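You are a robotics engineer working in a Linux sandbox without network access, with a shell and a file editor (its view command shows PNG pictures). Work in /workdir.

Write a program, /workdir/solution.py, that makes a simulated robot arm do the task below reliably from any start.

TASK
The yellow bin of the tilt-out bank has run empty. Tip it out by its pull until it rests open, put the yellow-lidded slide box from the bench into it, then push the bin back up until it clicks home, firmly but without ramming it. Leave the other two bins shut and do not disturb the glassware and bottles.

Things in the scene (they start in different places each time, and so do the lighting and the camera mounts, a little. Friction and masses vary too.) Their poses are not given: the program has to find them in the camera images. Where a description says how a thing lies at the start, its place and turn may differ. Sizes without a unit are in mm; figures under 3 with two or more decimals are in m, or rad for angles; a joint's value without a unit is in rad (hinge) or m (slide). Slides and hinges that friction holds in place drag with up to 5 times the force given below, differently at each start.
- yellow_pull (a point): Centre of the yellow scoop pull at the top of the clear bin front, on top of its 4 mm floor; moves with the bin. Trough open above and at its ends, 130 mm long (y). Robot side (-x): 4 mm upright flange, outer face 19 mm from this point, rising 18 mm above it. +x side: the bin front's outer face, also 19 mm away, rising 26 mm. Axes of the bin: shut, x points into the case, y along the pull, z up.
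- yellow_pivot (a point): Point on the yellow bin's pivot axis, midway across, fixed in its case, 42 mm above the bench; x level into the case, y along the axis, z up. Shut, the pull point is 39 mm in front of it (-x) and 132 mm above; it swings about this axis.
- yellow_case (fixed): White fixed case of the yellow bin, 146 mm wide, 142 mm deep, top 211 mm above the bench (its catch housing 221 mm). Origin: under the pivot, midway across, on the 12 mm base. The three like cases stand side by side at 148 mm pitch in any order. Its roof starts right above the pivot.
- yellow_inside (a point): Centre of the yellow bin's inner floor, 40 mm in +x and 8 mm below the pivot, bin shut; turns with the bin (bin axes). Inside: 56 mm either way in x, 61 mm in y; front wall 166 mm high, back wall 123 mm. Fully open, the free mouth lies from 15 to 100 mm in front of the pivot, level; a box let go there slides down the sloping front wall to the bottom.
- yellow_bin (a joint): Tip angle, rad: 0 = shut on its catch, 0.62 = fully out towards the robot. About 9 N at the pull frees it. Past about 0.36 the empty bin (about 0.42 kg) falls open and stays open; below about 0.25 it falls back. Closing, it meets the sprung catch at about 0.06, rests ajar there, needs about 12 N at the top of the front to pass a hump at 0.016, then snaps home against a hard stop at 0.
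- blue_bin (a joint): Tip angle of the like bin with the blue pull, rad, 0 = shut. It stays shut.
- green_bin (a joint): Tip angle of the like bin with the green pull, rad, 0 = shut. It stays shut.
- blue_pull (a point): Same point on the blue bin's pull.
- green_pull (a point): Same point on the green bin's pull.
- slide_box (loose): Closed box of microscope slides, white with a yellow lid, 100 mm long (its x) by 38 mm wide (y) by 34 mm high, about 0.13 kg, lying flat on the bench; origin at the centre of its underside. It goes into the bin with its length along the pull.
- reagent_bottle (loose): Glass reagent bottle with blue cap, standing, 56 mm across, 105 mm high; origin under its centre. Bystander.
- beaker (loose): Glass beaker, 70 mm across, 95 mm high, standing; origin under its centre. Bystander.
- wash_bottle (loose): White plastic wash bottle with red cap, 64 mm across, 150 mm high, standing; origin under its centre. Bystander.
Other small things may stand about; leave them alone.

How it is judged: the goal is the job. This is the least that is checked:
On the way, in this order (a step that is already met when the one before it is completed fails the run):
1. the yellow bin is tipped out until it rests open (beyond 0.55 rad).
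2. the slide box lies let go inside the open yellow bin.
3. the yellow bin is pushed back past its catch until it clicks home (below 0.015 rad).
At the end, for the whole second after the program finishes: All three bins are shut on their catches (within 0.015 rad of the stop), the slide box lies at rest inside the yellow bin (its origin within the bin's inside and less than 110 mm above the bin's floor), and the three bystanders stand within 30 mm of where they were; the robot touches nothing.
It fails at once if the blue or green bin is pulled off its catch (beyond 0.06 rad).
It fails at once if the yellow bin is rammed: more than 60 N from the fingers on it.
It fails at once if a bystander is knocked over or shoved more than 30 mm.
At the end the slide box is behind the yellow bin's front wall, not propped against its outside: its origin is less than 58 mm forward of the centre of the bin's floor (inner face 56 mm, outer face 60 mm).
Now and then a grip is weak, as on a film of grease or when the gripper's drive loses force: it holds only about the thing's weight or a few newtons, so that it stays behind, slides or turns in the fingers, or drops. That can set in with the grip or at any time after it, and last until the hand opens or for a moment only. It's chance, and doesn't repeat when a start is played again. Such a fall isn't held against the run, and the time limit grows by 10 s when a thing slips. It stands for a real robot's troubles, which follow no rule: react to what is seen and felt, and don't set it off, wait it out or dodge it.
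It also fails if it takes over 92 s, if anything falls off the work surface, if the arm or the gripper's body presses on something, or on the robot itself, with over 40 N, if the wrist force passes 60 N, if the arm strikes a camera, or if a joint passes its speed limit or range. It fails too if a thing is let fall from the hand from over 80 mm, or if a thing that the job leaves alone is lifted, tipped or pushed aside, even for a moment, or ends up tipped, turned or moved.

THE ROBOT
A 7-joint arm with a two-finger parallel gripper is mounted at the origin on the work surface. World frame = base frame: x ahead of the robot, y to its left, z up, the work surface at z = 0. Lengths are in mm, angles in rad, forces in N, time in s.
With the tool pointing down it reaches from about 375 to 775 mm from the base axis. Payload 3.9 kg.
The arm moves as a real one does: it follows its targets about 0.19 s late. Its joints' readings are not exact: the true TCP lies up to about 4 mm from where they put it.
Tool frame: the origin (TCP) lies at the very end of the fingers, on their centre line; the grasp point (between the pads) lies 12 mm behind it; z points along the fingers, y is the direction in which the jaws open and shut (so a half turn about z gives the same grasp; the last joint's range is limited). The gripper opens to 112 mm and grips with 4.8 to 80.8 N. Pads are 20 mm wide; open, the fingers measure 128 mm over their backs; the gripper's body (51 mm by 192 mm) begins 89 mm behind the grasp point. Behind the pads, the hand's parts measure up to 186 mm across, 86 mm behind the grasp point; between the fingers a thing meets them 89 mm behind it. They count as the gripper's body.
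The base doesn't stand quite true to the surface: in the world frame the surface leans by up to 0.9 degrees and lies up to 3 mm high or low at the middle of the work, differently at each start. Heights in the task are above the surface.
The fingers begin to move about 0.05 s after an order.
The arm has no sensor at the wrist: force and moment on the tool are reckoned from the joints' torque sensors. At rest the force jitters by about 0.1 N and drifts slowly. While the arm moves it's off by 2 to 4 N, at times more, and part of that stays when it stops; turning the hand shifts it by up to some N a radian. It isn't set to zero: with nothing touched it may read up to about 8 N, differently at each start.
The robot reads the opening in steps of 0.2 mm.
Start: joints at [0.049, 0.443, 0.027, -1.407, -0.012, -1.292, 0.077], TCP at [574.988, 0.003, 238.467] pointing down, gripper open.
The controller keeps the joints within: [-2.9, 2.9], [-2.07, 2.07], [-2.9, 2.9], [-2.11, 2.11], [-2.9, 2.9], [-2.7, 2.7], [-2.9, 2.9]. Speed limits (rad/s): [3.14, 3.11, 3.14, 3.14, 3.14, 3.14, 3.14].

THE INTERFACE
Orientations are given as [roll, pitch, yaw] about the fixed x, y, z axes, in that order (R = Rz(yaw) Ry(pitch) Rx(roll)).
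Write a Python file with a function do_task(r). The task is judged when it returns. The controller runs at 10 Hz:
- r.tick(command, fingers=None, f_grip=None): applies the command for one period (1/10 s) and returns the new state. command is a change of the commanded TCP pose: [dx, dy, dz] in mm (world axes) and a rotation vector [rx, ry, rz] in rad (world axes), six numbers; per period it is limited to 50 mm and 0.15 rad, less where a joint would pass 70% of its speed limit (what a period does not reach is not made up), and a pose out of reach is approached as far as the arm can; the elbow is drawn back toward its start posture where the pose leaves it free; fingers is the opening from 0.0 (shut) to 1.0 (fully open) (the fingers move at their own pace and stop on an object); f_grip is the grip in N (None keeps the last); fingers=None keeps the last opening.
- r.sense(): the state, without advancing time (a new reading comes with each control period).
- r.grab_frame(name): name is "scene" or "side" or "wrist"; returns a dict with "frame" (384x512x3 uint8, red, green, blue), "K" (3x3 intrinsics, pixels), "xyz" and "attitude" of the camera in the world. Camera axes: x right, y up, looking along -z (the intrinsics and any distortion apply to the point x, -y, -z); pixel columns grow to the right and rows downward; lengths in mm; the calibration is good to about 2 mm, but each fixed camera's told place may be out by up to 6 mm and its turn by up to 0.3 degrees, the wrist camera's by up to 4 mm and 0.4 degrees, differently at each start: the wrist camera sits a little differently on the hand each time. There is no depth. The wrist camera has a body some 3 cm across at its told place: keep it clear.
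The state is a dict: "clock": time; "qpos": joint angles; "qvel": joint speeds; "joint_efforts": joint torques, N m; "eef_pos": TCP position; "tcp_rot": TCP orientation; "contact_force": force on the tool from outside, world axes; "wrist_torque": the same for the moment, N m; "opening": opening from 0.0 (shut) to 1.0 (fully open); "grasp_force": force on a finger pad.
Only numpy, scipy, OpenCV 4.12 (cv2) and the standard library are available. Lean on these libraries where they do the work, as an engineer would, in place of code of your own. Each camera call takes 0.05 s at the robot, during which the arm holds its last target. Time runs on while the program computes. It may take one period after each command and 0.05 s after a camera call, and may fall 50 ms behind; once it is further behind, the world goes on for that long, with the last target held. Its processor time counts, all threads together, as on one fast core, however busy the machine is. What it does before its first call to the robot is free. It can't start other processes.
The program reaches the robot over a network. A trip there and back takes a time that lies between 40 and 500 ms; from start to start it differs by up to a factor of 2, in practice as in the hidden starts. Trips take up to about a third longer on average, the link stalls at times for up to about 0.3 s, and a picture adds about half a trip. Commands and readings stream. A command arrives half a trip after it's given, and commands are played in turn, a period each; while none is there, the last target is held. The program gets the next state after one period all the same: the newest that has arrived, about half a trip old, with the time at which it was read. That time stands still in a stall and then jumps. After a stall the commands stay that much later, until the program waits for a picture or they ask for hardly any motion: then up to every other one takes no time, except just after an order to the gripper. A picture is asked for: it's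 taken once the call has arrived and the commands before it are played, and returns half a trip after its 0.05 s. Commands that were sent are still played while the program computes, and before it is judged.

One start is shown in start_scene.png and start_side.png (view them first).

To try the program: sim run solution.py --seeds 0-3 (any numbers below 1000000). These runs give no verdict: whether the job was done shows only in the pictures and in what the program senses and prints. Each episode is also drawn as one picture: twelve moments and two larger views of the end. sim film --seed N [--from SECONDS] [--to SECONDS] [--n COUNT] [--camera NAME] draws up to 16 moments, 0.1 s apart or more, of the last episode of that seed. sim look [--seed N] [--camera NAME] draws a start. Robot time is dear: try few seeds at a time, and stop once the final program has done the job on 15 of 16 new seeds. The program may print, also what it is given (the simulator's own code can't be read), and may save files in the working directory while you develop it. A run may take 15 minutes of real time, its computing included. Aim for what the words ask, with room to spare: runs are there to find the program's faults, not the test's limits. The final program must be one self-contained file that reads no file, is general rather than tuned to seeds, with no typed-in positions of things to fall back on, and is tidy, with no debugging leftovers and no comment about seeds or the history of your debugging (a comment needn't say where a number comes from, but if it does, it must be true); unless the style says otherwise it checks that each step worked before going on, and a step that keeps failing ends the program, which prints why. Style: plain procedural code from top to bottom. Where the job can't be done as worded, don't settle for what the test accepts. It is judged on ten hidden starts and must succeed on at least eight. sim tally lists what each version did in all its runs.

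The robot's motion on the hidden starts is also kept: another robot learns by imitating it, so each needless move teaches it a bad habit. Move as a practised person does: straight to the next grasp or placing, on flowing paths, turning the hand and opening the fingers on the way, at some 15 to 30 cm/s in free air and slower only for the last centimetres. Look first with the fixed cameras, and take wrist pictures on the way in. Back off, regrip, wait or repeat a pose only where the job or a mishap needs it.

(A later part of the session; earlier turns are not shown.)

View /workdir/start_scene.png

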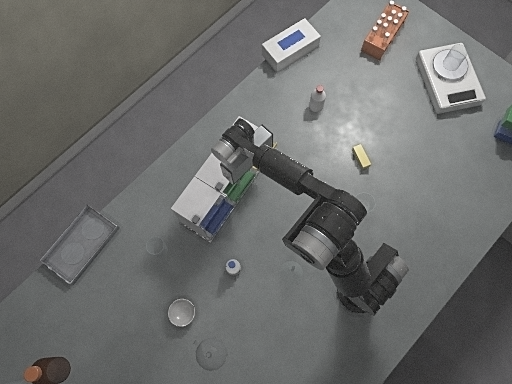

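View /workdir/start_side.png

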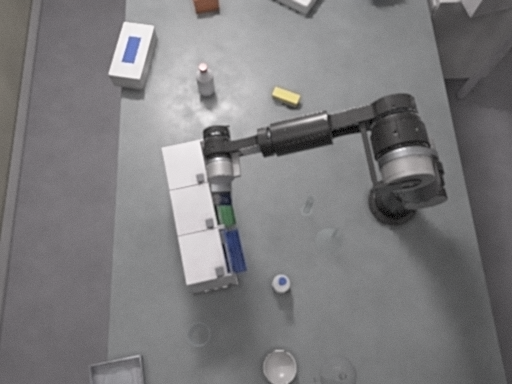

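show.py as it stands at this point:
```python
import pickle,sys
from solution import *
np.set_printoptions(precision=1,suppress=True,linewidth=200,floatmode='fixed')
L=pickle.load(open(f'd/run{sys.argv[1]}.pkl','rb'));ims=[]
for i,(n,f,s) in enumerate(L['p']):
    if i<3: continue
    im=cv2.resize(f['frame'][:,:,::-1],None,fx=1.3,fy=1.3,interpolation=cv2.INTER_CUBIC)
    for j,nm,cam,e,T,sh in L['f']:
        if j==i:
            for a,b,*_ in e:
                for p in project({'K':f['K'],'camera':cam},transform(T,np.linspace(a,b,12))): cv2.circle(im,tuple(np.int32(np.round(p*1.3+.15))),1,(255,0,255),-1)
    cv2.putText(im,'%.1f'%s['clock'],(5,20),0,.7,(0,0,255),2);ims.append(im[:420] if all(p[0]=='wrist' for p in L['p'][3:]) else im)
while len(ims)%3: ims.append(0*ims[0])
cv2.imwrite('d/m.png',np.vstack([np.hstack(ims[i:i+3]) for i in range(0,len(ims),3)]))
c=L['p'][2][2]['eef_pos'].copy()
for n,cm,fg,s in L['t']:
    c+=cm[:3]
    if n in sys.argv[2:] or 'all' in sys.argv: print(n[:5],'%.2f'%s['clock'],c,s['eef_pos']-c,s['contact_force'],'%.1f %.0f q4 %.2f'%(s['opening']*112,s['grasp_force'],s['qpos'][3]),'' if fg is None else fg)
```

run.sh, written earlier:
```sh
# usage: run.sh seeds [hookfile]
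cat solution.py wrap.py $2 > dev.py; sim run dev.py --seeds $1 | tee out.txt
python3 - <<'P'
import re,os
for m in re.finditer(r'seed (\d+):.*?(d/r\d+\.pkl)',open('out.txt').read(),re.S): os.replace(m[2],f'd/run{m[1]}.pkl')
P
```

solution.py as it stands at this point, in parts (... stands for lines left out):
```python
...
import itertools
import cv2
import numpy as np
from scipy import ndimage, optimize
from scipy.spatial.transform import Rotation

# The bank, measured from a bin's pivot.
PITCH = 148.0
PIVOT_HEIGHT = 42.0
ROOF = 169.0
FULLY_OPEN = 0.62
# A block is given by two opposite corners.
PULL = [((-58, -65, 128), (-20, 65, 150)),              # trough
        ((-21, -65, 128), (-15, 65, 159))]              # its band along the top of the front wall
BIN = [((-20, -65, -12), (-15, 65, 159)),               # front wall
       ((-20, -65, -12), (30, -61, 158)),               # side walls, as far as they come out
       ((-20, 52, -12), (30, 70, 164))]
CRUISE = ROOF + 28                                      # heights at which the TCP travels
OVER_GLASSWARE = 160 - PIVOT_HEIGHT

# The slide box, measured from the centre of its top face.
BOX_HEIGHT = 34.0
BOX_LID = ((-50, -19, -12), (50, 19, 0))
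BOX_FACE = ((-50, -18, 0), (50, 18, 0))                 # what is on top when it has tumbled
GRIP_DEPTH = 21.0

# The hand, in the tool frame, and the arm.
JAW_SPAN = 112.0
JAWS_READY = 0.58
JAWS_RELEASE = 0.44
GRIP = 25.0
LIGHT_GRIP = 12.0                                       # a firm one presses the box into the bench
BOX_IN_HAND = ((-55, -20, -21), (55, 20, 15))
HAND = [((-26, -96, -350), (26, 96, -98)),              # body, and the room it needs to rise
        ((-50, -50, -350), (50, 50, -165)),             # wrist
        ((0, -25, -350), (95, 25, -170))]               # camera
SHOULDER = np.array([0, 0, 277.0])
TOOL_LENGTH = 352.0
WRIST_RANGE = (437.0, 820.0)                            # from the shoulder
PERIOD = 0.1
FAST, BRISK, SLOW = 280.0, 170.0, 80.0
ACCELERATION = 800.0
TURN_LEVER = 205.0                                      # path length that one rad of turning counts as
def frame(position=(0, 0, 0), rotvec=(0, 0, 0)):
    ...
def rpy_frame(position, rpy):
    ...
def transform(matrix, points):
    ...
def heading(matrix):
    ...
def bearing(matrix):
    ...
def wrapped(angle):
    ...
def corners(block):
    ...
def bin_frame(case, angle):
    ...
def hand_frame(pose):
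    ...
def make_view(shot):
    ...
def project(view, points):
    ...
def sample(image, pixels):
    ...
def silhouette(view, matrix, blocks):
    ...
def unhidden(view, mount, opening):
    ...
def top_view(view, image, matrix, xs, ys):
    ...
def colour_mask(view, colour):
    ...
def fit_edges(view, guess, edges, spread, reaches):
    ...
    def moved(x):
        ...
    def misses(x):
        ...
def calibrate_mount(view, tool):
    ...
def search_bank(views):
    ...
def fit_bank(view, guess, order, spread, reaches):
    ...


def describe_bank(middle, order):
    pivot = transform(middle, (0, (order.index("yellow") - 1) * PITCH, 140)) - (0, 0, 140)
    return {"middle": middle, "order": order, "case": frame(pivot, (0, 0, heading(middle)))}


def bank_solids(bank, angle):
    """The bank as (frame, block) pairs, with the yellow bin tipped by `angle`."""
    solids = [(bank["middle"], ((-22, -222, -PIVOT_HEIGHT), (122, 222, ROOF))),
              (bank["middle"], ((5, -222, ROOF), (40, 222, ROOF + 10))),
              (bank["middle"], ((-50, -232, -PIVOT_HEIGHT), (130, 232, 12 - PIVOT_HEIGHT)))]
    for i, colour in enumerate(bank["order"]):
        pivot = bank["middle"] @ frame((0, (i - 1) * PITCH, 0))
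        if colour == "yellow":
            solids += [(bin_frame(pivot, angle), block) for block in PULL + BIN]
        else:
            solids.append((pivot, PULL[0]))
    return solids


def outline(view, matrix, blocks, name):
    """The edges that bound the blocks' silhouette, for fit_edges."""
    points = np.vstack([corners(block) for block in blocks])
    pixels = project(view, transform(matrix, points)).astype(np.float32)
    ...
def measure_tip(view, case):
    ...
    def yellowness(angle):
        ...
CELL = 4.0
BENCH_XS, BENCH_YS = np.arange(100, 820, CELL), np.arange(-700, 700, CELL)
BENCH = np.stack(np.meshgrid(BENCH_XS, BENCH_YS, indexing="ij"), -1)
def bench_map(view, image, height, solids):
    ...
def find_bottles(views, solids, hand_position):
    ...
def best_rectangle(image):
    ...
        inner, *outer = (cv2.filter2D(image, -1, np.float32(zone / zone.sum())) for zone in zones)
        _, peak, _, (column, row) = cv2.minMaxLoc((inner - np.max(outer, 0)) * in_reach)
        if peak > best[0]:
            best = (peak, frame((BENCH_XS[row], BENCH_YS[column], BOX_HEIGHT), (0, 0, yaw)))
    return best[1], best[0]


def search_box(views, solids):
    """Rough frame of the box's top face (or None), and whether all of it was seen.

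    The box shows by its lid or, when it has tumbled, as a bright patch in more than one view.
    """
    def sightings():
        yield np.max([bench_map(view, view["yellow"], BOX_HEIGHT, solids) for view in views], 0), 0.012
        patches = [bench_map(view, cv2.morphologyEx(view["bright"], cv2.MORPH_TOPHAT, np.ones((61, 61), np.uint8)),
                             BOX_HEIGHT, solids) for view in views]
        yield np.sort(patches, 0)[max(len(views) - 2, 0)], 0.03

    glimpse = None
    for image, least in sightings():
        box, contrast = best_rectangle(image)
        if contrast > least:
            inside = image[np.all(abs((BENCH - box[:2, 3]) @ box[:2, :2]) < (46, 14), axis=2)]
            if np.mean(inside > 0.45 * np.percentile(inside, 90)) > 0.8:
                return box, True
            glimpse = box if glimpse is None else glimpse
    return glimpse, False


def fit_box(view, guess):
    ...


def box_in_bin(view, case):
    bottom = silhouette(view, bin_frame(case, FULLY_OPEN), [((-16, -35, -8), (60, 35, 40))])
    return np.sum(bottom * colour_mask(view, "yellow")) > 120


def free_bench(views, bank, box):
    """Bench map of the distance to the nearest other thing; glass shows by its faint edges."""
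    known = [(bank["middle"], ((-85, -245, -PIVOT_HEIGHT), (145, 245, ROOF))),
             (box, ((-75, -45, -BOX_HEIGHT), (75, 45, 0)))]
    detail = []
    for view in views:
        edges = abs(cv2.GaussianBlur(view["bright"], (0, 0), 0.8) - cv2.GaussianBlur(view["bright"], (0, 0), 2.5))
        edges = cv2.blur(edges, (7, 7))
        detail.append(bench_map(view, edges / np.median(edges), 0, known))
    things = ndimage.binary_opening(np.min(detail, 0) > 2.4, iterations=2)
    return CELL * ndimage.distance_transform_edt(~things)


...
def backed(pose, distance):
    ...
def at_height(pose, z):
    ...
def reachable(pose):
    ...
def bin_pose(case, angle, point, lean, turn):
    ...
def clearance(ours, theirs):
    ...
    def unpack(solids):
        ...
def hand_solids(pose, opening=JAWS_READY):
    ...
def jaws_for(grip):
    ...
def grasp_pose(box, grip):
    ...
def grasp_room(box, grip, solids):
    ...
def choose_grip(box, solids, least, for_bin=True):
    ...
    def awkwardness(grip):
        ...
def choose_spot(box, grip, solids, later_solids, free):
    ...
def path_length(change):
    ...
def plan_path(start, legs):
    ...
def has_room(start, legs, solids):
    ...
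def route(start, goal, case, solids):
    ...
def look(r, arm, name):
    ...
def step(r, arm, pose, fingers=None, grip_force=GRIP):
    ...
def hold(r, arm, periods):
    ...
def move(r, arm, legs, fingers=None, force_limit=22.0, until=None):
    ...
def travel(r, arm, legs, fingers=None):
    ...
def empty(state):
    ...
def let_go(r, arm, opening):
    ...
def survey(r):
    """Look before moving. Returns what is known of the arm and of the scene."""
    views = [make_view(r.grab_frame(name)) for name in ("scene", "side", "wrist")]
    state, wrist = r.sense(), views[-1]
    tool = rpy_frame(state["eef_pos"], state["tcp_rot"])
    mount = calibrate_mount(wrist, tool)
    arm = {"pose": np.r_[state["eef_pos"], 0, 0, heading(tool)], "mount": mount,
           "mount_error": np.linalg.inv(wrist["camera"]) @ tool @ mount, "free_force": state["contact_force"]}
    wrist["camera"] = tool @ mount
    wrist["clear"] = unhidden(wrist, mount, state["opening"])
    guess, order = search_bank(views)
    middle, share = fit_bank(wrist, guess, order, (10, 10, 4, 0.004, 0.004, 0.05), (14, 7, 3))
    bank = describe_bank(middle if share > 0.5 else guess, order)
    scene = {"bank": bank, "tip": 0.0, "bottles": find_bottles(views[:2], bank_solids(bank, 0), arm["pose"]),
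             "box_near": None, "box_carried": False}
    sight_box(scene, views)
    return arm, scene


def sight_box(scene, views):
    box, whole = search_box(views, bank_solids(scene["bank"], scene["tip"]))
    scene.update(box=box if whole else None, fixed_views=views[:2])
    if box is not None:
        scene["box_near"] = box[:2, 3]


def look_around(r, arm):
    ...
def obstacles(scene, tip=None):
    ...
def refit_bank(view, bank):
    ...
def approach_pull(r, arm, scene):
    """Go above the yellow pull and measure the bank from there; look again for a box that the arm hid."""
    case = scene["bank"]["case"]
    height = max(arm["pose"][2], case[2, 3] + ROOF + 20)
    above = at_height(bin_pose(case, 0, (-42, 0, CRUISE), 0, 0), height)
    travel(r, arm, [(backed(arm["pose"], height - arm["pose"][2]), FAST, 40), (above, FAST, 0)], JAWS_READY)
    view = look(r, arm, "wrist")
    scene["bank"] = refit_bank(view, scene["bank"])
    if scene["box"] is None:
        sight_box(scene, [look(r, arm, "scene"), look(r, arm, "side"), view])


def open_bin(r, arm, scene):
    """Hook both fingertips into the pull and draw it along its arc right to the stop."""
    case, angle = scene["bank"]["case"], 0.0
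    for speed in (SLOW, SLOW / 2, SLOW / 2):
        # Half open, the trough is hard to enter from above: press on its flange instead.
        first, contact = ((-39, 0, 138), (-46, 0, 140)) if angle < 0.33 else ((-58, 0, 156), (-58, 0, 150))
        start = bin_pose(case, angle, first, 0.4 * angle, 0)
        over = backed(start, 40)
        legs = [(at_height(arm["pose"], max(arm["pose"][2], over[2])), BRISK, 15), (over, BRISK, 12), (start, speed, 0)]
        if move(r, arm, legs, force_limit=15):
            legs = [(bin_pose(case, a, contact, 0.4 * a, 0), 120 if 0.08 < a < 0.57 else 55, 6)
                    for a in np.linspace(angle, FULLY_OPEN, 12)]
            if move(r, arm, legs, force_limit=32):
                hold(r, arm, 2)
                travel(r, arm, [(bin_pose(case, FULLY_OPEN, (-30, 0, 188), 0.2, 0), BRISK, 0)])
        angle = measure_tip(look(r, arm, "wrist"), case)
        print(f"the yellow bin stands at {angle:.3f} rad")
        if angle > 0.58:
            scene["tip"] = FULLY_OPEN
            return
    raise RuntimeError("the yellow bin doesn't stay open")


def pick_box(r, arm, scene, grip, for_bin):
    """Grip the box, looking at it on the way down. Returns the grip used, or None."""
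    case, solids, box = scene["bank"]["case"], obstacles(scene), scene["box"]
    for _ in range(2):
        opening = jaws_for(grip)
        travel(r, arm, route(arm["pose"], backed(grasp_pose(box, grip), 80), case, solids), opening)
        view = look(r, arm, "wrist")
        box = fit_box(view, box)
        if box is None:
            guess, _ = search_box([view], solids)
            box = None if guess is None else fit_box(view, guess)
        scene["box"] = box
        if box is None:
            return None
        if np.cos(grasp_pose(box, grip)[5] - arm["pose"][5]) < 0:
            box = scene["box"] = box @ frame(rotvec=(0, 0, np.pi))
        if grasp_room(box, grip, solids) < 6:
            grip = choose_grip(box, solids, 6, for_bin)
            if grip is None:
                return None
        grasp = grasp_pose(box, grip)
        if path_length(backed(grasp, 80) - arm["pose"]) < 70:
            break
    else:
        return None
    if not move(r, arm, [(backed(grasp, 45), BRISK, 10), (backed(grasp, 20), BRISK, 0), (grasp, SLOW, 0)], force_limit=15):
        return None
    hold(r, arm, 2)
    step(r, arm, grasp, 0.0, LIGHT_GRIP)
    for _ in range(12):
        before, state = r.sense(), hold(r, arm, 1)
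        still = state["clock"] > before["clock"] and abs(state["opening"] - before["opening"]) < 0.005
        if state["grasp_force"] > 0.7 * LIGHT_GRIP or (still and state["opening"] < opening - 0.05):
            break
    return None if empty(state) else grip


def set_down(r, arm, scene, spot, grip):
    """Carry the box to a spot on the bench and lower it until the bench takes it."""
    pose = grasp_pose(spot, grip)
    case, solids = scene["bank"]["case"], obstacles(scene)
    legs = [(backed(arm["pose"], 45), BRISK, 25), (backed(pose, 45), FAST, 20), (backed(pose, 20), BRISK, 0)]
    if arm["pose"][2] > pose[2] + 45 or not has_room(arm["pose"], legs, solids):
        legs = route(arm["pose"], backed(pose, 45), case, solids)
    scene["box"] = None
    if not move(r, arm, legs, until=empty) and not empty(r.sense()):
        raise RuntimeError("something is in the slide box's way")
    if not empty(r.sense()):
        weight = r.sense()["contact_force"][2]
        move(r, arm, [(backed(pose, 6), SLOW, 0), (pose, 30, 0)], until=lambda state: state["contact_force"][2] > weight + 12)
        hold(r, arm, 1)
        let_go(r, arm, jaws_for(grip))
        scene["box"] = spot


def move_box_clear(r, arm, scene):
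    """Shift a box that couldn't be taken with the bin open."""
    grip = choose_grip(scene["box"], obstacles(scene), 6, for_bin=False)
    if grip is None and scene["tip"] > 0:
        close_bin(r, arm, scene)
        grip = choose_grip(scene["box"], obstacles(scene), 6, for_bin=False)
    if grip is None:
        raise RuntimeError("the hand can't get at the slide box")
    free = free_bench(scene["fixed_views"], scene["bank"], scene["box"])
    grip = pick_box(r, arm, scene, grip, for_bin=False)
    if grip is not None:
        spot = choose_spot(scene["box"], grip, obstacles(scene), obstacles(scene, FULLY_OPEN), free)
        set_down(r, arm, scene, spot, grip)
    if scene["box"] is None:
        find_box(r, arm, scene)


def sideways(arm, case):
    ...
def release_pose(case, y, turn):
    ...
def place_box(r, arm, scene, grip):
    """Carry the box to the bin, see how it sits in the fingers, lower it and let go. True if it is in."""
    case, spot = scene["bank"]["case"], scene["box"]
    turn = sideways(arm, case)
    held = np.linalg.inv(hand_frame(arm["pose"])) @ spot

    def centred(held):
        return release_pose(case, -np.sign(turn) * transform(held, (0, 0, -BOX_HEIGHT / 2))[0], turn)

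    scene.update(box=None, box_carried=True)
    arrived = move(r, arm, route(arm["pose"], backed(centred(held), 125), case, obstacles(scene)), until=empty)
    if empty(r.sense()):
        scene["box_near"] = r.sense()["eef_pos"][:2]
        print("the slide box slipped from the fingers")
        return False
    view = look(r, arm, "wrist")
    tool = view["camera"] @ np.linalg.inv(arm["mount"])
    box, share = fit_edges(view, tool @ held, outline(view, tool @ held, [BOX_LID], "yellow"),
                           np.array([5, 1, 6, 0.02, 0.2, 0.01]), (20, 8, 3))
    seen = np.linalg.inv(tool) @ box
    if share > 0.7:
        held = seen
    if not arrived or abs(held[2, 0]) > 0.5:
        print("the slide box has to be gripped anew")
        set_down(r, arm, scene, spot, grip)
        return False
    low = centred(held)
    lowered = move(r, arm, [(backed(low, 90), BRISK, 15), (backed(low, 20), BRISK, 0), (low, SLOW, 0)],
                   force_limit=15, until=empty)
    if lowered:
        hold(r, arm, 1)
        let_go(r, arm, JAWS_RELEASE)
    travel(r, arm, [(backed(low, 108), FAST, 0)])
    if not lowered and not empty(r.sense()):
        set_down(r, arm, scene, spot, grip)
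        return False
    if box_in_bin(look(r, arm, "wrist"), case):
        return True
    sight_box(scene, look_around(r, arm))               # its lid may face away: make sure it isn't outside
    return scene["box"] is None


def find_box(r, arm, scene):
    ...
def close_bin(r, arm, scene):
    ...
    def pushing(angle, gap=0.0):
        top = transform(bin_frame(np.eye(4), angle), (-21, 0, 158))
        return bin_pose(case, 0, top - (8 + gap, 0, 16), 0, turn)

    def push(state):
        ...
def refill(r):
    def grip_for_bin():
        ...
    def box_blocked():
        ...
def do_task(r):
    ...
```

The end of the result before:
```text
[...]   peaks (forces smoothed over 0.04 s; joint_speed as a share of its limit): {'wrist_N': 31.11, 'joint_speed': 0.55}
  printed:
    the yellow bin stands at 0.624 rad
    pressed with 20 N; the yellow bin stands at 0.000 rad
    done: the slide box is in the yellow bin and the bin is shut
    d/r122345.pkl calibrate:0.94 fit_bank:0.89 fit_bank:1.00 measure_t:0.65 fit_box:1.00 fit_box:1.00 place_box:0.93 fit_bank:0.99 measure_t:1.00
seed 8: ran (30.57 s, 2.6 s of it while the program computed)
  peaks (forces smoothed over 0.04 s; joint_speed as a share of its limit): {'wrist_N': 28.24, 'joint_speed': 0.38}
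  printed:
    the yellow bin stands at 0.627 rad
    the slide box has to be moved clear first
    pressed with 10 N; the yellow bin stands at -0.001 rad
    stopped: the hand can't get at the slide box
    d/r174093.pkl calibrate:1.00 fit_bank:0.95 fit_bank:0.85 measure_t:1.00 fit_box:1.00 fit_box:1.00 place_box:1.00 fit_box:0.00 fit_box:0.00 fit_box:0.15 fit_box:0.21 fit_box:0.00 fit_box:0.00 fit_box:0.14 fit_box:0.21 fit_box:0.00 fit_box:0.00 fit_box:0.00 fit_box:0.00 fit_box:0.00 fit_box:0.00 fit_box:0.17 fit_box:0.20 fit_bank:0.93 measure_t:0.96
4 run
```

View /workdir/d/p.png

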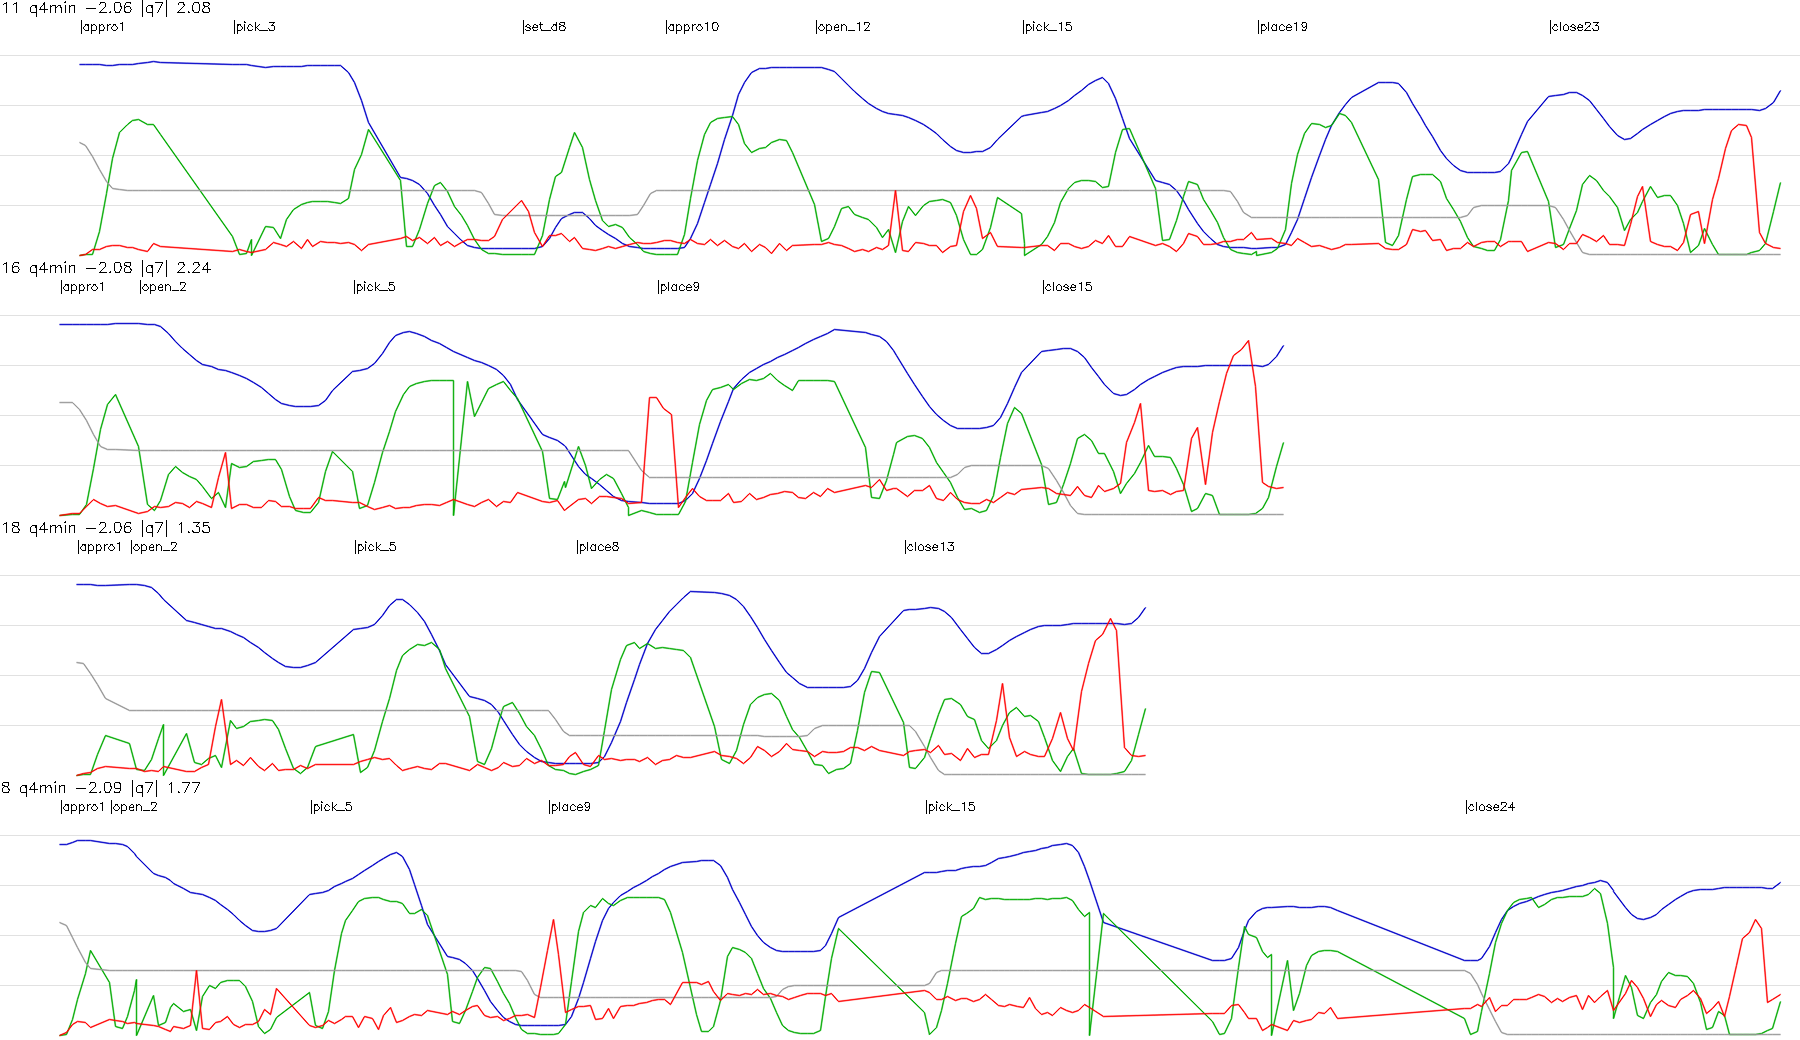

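```bash
cd /workdir; python3 show.py 16 close_bin pick_box | sed -n '30,56p';  python3 show.py 8; sim tally | tail -2
```

View /workdir/d/m.png

```text
pick_ 8.12 [ 403.9 -349.4   27.2] [ 0.3  0.6 33.0] [ 0.2 -0.4 -0.9] 64.9 0 q4 -1.69 
pick_ 8.22 [ 403.9 -349.4   19.4] [-0.5  0.7 30.8] [-1.2  0.4  1.2] 64.9 0 q4 -1.70 
pick_ 8.31 [ 403.9 -349.4   15.6] [-0.1 -0.1 30.2] [0.1 1.6 2.0] 64.9 0 q4 -1.70 
pick_ 8.43 [ 403.9 -349.4   15.6] [ 0.6 -0.2 22.0] [-1.6  0.5  1.2] 64.9 0 q4 -1.71 
pick_ 8.52 [ 403.9 -349.4   15.6] [ 0.9  0.4 14.5] [-1.5  0.8  0.4] 64.9 0 q4 -1.71 
pick_ 8.62 [ 403.9 -349.4   15.6] [1.0 1.0 7.2] [-1.3  1.1  1.7] 64.9 0 q4 -1.72 0.0
pick_ 8.72 [ 403.9 -349.4   15.6] [0.5 0.7 2.6] [-1.2  0.3  1.7] 64.9 0 q4 -1.72 
pick_ 8.82 [ 403.9 -349.4   15.6] [0.4 0.3 1.2] [-0.0  0.5  2.2] 64.4 0 q4 -1.73 
pick_ 8.82 [ 403.9 -349.4   15.6] [0.4 0.3 1.2] [-0.0  0.5  2.2] 64.4 0 q4 -1.73 
pick_ 9.02 [ 403.9 -349.4   15.6] [-0.0  0.3 -0.5] [-0.0  0.5  2.3] 44.3 0 q4 -1.73 
pick_ 9.12 [ 403.9 -349.4   15.6] [-0.3  0.4 -0.9] [-1.8  6.7 23.6] 37.9 12 q4 -1.73 
close 14.63 [489.6 109.2 206.6] [ 4.8  0.6 -2.0] [-2.5  3.3  0.5] 49.3 0 q4 -2.04 0.0
close 14.72 [480.3 109.5 205.0] [13.0 -0.2  1.0] [-2.3  3.4  0.3] 46.6 0 q4 -2.04 
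close 14.83 [464.8 110.0 202.2] [26.0 -1.2  4.4] [-1.3  3.3  0.7] 34.8 0 q4 -2.03 
close 14.93 [444.2 110.6 198.3] [40.6 -2.4  9.5] [-1.2  2.9  1.3] 22.5 0 q4 -2.01 
close 15.03 [430.4 111.1 184.6] [44.1 -2.8 23.0] [-1.2  2.5  1.4] 9.9 0 q4 -1.97 
close 15.13 [428.4 111.1 170.5] [31.3 -2.8 33.7] [-3.0  3.1  1.3] 1.4 0 q4 -1.92 
close 15.22 [428.4 111.1 158.6] [18.3 -1.9 38.5] [-1.0  3.0  1.4] 0.5 0 q4 -1.88 
close 15.33 [429.0 111.1 147.2] [ 7.8 -1.0 37.3] [-1.2  1.9  1.0] 0.5 0 q4 -1.86 
close 15.43 [435.2 110.8 146.1] [-2.1  0.4 26.7] [-3.5  2.4  1.8] 0.5 0 q4 -1.86 
close 15.52 [440.3 110.5 149.2] [-8.4  1.2 13.5] [-2.1  2.4  0.3] 0.5 0 q4 -1.87 
close 15.63 [446.8 110.2 154.6] [-14.2   1.0  -2.1] [-1.8  4.0  2.4] 0.5 0 q4 -1.88 
close 15.73 [456.4 109.6 161.6] [-21.9   0.2 -12.7] [-3.4  3.6  2.2] 0.5 0 q4 -1.87 
close 15.82 [466.5 109.1 167.9] [-26.7   0.7 -16.6] [-10.7   4.1   6.8] 0.5 3 q4 -1.86 
close 15.93 [477.1 108.6 173.3] [-30.4   0.9 -16.4] [-12.7   0.6  12.5] 0.5 5 q4 -1.83 
close 16.02 [488.1 108.0 178.0] [-33.5   1.1 -15.4] [-15.0  -0.1  15.6] 0.5 6 q4 -1.80 
close 16.13 [499.3 107.4 181.9] [-31.0   2.4 -13.1] [-1.9  3.6  1.9] 0.5 0 q4 -1.77 
version 6, dev.py: 4 runs, on seeds 8,11,16,18; peak wrist force 31 N, highest fall 16 mm, largest shift of a thing to be left alone 0 mm
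The program as it stands hasn't run.
```

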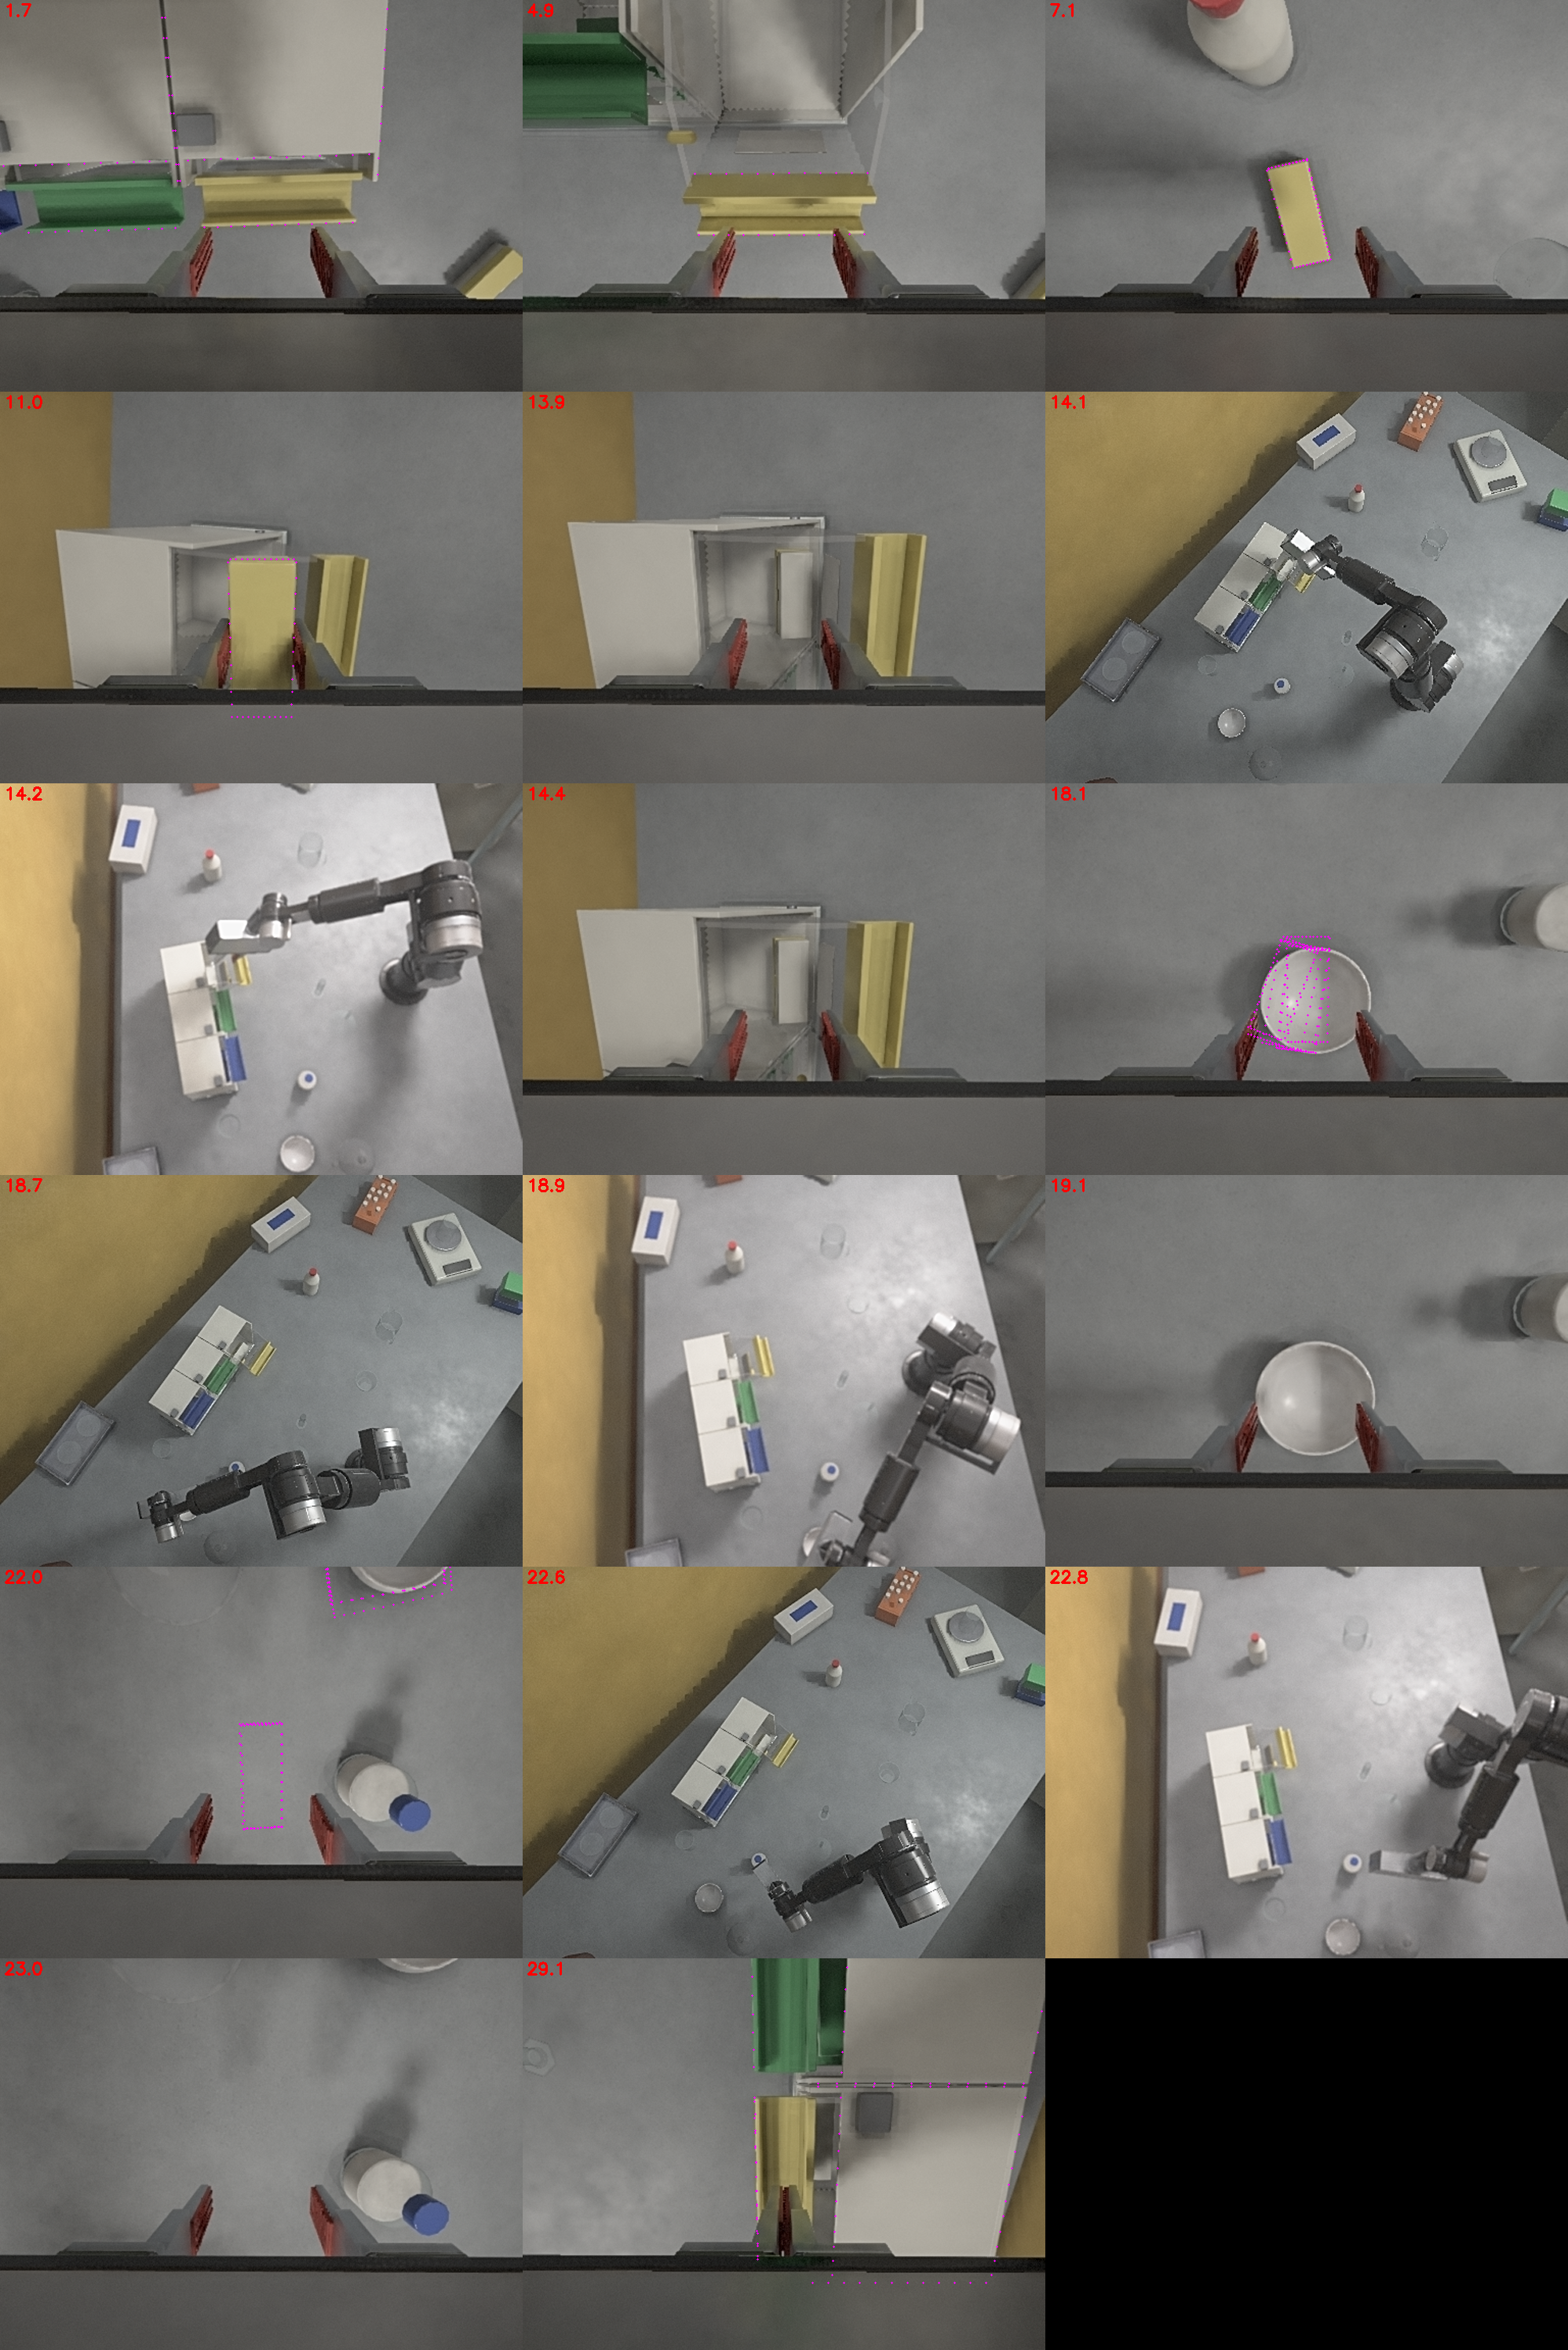

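```bash
cd /workdir; cp d/run8.pkl d/run8a.pkl; python3 - <<'E'
s=open('solution.py').read()
def rep(a,b):
    global s
    assert s.count(a)==1,a
    s=s.replace(a,b)
def fn(name,nxt,new):
    global s
    s=s[:s.index('def '+name+'(')]+new.strip('\n')+'\n\n\n'+s[s.index('def '+nxt+'('):]
rep('''BOX_FACE = ((-50, -18, 0), (50, 18, 0))                 # what is on top when it has tumbled
''','''BOX_FACE = ((-50, -18, 0), (50, 18, 0))                 # any long side, once it has tumbled
BOX_BODY = ((-50, -18, -36), (50, 18, 0))
''')
fn('bank_solids','outline','''
def bank_solids(bank, angle):
    """The bank as (frame, block) pairs, with the yellow bin tipped by `angle`."""
    solids = [(bank["middle"], block) for block in CASES]
    for i, colour in enumerate(bank["order"]):
        pivot = bank["middle"] @ frame((0, (i - 1) * PITCH, 0))
        if colour == "yellow":
            solids += [(pivot, ((-22, y - 3, -30), (0, y + 3, ROOF))) for y in (-71, 71)]
            solids += [(bin_frame(pivot, angle), block) for block in PULL + BIN]
        else:
            solids += [(pivot, ((-22, -74, -30), (0, 74, ROOF))), (pivot, PULL[0])]
    return solids
''')
rep('''# A block is given by two opposite corners.
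''','''# A block is given by two opposite corners.
CASES = [((0, -222, -30), (122, 222, ROOF)),            # all three, from the middle pivot
         ((5, -222, ROOF), (40, 222, ROOF + 10)),       # catch housings
         ((-50, -232, -42), (130, 232, -30))]           # base
''')
fn('search_box','free_bench','''
def search_lid(views, solids):
    """Rough frame of the box's lid (or None), and whether all of it was seen."""
    lid = np.max([bench_map(view, view["yellow"], BOX_HEIGHT, solids) for view in views], 0)
    box, contrast = best_rectangle(lid)
    if contrast < 0.012:
        return None, False
    inside = lid[np.all(abs((BENCH - box[:2, 3]) @ box[:2, :2]) < (46, 14), axis=2)]
    return box, np.mean(inside > 0.45 * np.percentile(inside, 90)) > 0.8


def fit_box(view, guess):
    """Exact frame of the box's top face in a wrist picture, by its lid or else by its white sides, or None."""
    spread = np.array([10, 10, 4, 0.003, 0.003, 0.2])
    for block, name in ((BOX_LID, "yellow"), (BOX_FACE, "bright"), (BOX_BODY, "bright")):
        box = guess
        for reaches in ((16, 7), (4, 3)):
            box, share = fit_edges(view, box, outline(view, box, [block], name), spread, reaches)
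        in_sight = sample(view["clear"], project(view, transform(box, corners(BOX_FACE)))).mean() > 0.7
        if share > 0.72 and in_sight and abs(box[2, 3] - BOX_HEIGHT) < 16:
            return frame(box[:3, 3], (0, 0, heading(box)))
    return None


def search_close(view, solids):
    """The box anywhere in a wrist picture, whichever long side is up, or None."""
    pale = cv2.morphologyEx(view["bright"], cv2.MORPH_TOPHAT, np.ones((71, 71), np.uint8))
    patches = bench_map(view, pale + view["yellow"], BOX_HEIGHT, solids)
    for _ in range(3):
        guess, _ = best_rectangle(patches)
        box = fit_box(view, guess)
        if box is not None:
            return box
        patches[np.linalg.norm(BENCH - guess[:2, 3], axis=2) < 70] = 0
    return None


def box_in_bin(view, case):
    """Whether the lid, or the outline of a white side, is seen at the bottom of the open bin."""
    inside = bin_frame(case, FULLY_OPEN)
    bottom = silhouette(view, inside, [((-16, -35, -8), (60, 35, 40))])
    yellow = view["yellow"][bottom * view["clear"] > 0]
    if np.sum(yellow > np.percentile(yellow, 25) + 0.035) > 120:
        return True
    for y in (-7, 7):
        guess = inside @ frame((2, y, 28), (0, 0, np.pi / 2))
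        edges = outline(view, guess, [BOX_FACE], "bright")
        if fit_edges(view, guess, edges, np.array([6, 4, 3, 0.2, 0.01, 0.05]), (8, 4, 2))[1] > 0.75:
            return True
    return False
''')
rep('''    box, whole = search_box(views, bank_solids(scene["bank"], scene["tip"]))
    scene.update(box=box if whole else None, fixed_views=views[:2])
''','''    solids = bank_solids(scene["bank"], scene["tip"])
    box, whole = search_lid(views, solids)
    scene.update(box=box if whole else None, fixed_views=views[:2])
    if not whole and scene["box_touched"]:
        scene["box"] = search_close(views[2], solids)
''')
rep('''        box = fit_box(view, box)
        if box is None:
            guess, _ = search_box([view], solids)
            box = None if guess is None else fit_box(view, guess)
        scene["box"] = box
''','''        box = fit_box(view, box)
        if box is None:
            box = search_close(view, solids)
        scene.update(box=box, box_touched=True)
''')
s=s.replace('box_carried','box_touched').replace('scene.update(box=None, box_touched=True)','scene["box"] = None')
rep('''    if box_in_bin(look(r, arm, "wrist"), case):
        return True
    sight_box(scene, look_around(r, arm))               # its lid may face away: make sure it isn't outside
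    return scene["box"] is None
''','''    view = look(r, arm, "wrist")
    if box_in_bin(view, case):
        return True
    print("the slide box left the fingers in the bin but can't be made out there; checking the bench")
    sight_box(scene, [look(r, arm, "scene"), look(r, arm, "side"), view])
    return scene["box"] is None
''')
rep('''        return release_pose(case, -np.sign(turn) * transform(held, (0, 0, -BOX_HEIGHT / 2))[0], turn)
''','''        """The catch's peg narrows the mouth at the +y side, near the front."""
        return release_pose(case, -2 - np.sign(turn) * transform(held, (0, 0, -BOX_HEIGHT / 2))[0], turn)

    behind_peg = np.r_[12 * case[:3, 0], 0, 0, 0]
''')
s=s.replace('''0, 0, 0]

    scene["box"] = None
    arrived''','''0, 0, 0]
    scene["box"] = None
    arrived''')
rep('''    arrived = move(r, arm, route(arm["pose"], backed(centred(held), 125), case, obstacles(scene)), until=empty)
''','''    legs = route(arm["pose"], backed(centred(held), 130) + behind_peg, case, obstacles(scene))
    arrived = move(r, arm, legs, 0.0, until=empty)
''')
rep('''[(backed(low, 90), BRISK, 15), (backed(low, 20), BRISK, 0), (low, SLOW, 0)],
                   force_limit''','''legs, force_limit''')
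rep('''    lowered = move''','''    legs = [(backed(low, 110) + behind_peg, BRISK, 10), (backed(low, 55) + behind_peg, BRISK, 20),
            (backed(low, 20), BRISK, 8), (low, SLOW, 0)]
    lowered = move''')
rep('move(r, arm, legs, until=empty) and','move(r, arm, legs, 0.0, until=empty) and')
rep('top - (8 + gap, 0, 16)','top - (8 + gap, 0, 13 + 10 * angle)')
open('solution.py','w').write(s)
E
cat > hook.py <<'E'
import random as _rd
_H={'n':0,'z':None,'k':0}
def _hook(name,st,c,fg,fgr):
    if name=='place_box' and _H['k']<4:
        if _H['z'] is None: _H['z']=_rd.Random(int(_L['p'][0][1]['xyz'][0]*1000)).choice(_WHEN)
        _H['n']+=1
        if _H['n']>=_H['z']:
            _H['k']+=1
            if _H['k']==1: print('TEST drop at tick',_H['n'],st['eef_pos'])
            return c,(0.40 if _H['k']<3 else 0.0),25
    return c,fg,fgr
_WHEN=[7,10,13,16,19]
E
bash run.sh 0,2,3,8 hook.py | grep -v drawn | cut -c1-330
```

```text
seed 0: ran (24.11 s, 0.53 s of it while the program computed)
  peaks (forces smoothed over 0.04 s; joint_speed as a share of its limit): {'wrist_N': 28.93, 'joint_speed': 0.43}
  printed:
    the yellow bin stands at 0.629 rad
    TEST drop at tick 10 [378.91 280.72 129.82]
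    the slide box slipped from the fingers
    pressed with 24 N; the yellow bin stands at 0.000 rad
    done: the slide box is in the yellow bin and the bin is shut
    d/r132182.pkl calibrate:1.00 fit_bank:1.00 fit_bank:0.99 measure_t:1.00 fit_box:1.00 fit_box:1.00 fit_box:0.79 fit_box:0.87 fit_box:0.91 fit_box:0.93 place_box:0.00 fit_bank:0.98 measure_t:0.90
seed 2: ran (24.81 s, 0.58 s of it while the program computed)
  peaks (forces smoothed over 0.04 s; joint_speed as a share of its limit): {'wrist_N': 30.85, 'joint_speed': 0.39}
  printed:
    the yellow bin stands at 0.631 rad
    TEST drop at tick 16 [411.75 281.39 179.39]
    the slide box slipped from the fingers
    pressed with 20 N; the yellow bin stands at 0.000 rad
    done: the slide box is in the yellow bin and the bin is shut
    d/r146351.pkl calibrate:1.00 fit_bank:0.96 fit_bank:1.00 measure_t:0.91 fit_box:1.00 fit_box:1.00 fit_box:1.00 fit_box:1.00 place_box:1.00 fit_bank:0.99 measure_t:0.93
seed 3: ran (27.47 s, 1.21 s of it while the program computed)
  peaks (forces smoothed over 0.04 s; joint_speed as a share of its limit): {'wrist_N': 26.31, 'joint_speed': 0.58}
  printed:
    the yellow bin stands at 0.615 rad
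    TEST drop at tick 16 [ 473.88 -177.63  178.36]
    the slide box slipped from the fingers
    the slide box left the fingers in the bin but can't be made out there; checking the bench
    pressed with 22 N; the yellow bin stands at 0.000 rad
    done: the slide box is in the yellow bin and the bin is shut
    d/r123979.pkl calibrate:1.00 fit_bank:1.00 fit_bank:0.97 measure_t:0.60 fit_box:1.00 fit_box:1.00 box_in_bi:0.00 box_in_bi:0.37 fit_box:0.00 fit_box:0.00 fit_box:1.00 fit_box:1.00 place_box:0.00 box_in_bi:0.72 box_in_bi:0.66 fit_box:0.00 fit_box:0.00 fit_box:0.15 fit_box:0.13 fit_box:0.16 fit_box:0.19 fit_box:0.00 fit_box:0.
seed 8: ran (28.13 s, 0.56 s of it while the program computed)
  peaks (forces smoothed over 0.04 s; joint_speed as a share of its limit): {'wrist_N': 25.53, 'joint_speed': 0.45}
  printed:
    the yellow bin stands at 0.627 rad
    TEST drop at tick 16 [ 550.86 -244.45  185.64]
    the slide box slipped from the fingers
    pressed with 20 N; the yellow bin stands at -0.001 rad
    done: the slide box is in the yellow bin and the bin is shut
    d/r174093.pkl calibrate:1.00 fit_bank:0.95 fit_bank:0.85 measure_t:1.00 fit_box:1.00 fit_box:1.00 box_in_bi:0.26 box_in_bi:0.32 fit_box:0.32 fit_box:0.46 fit_box:0.88 fit_box:0.94 fit_box:0.46 fit_box:0.46 fit_box:0.88 fit_box:0.87 place_box:0.00 fit_bank:0.98 measure_t:1.00
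4 run
```

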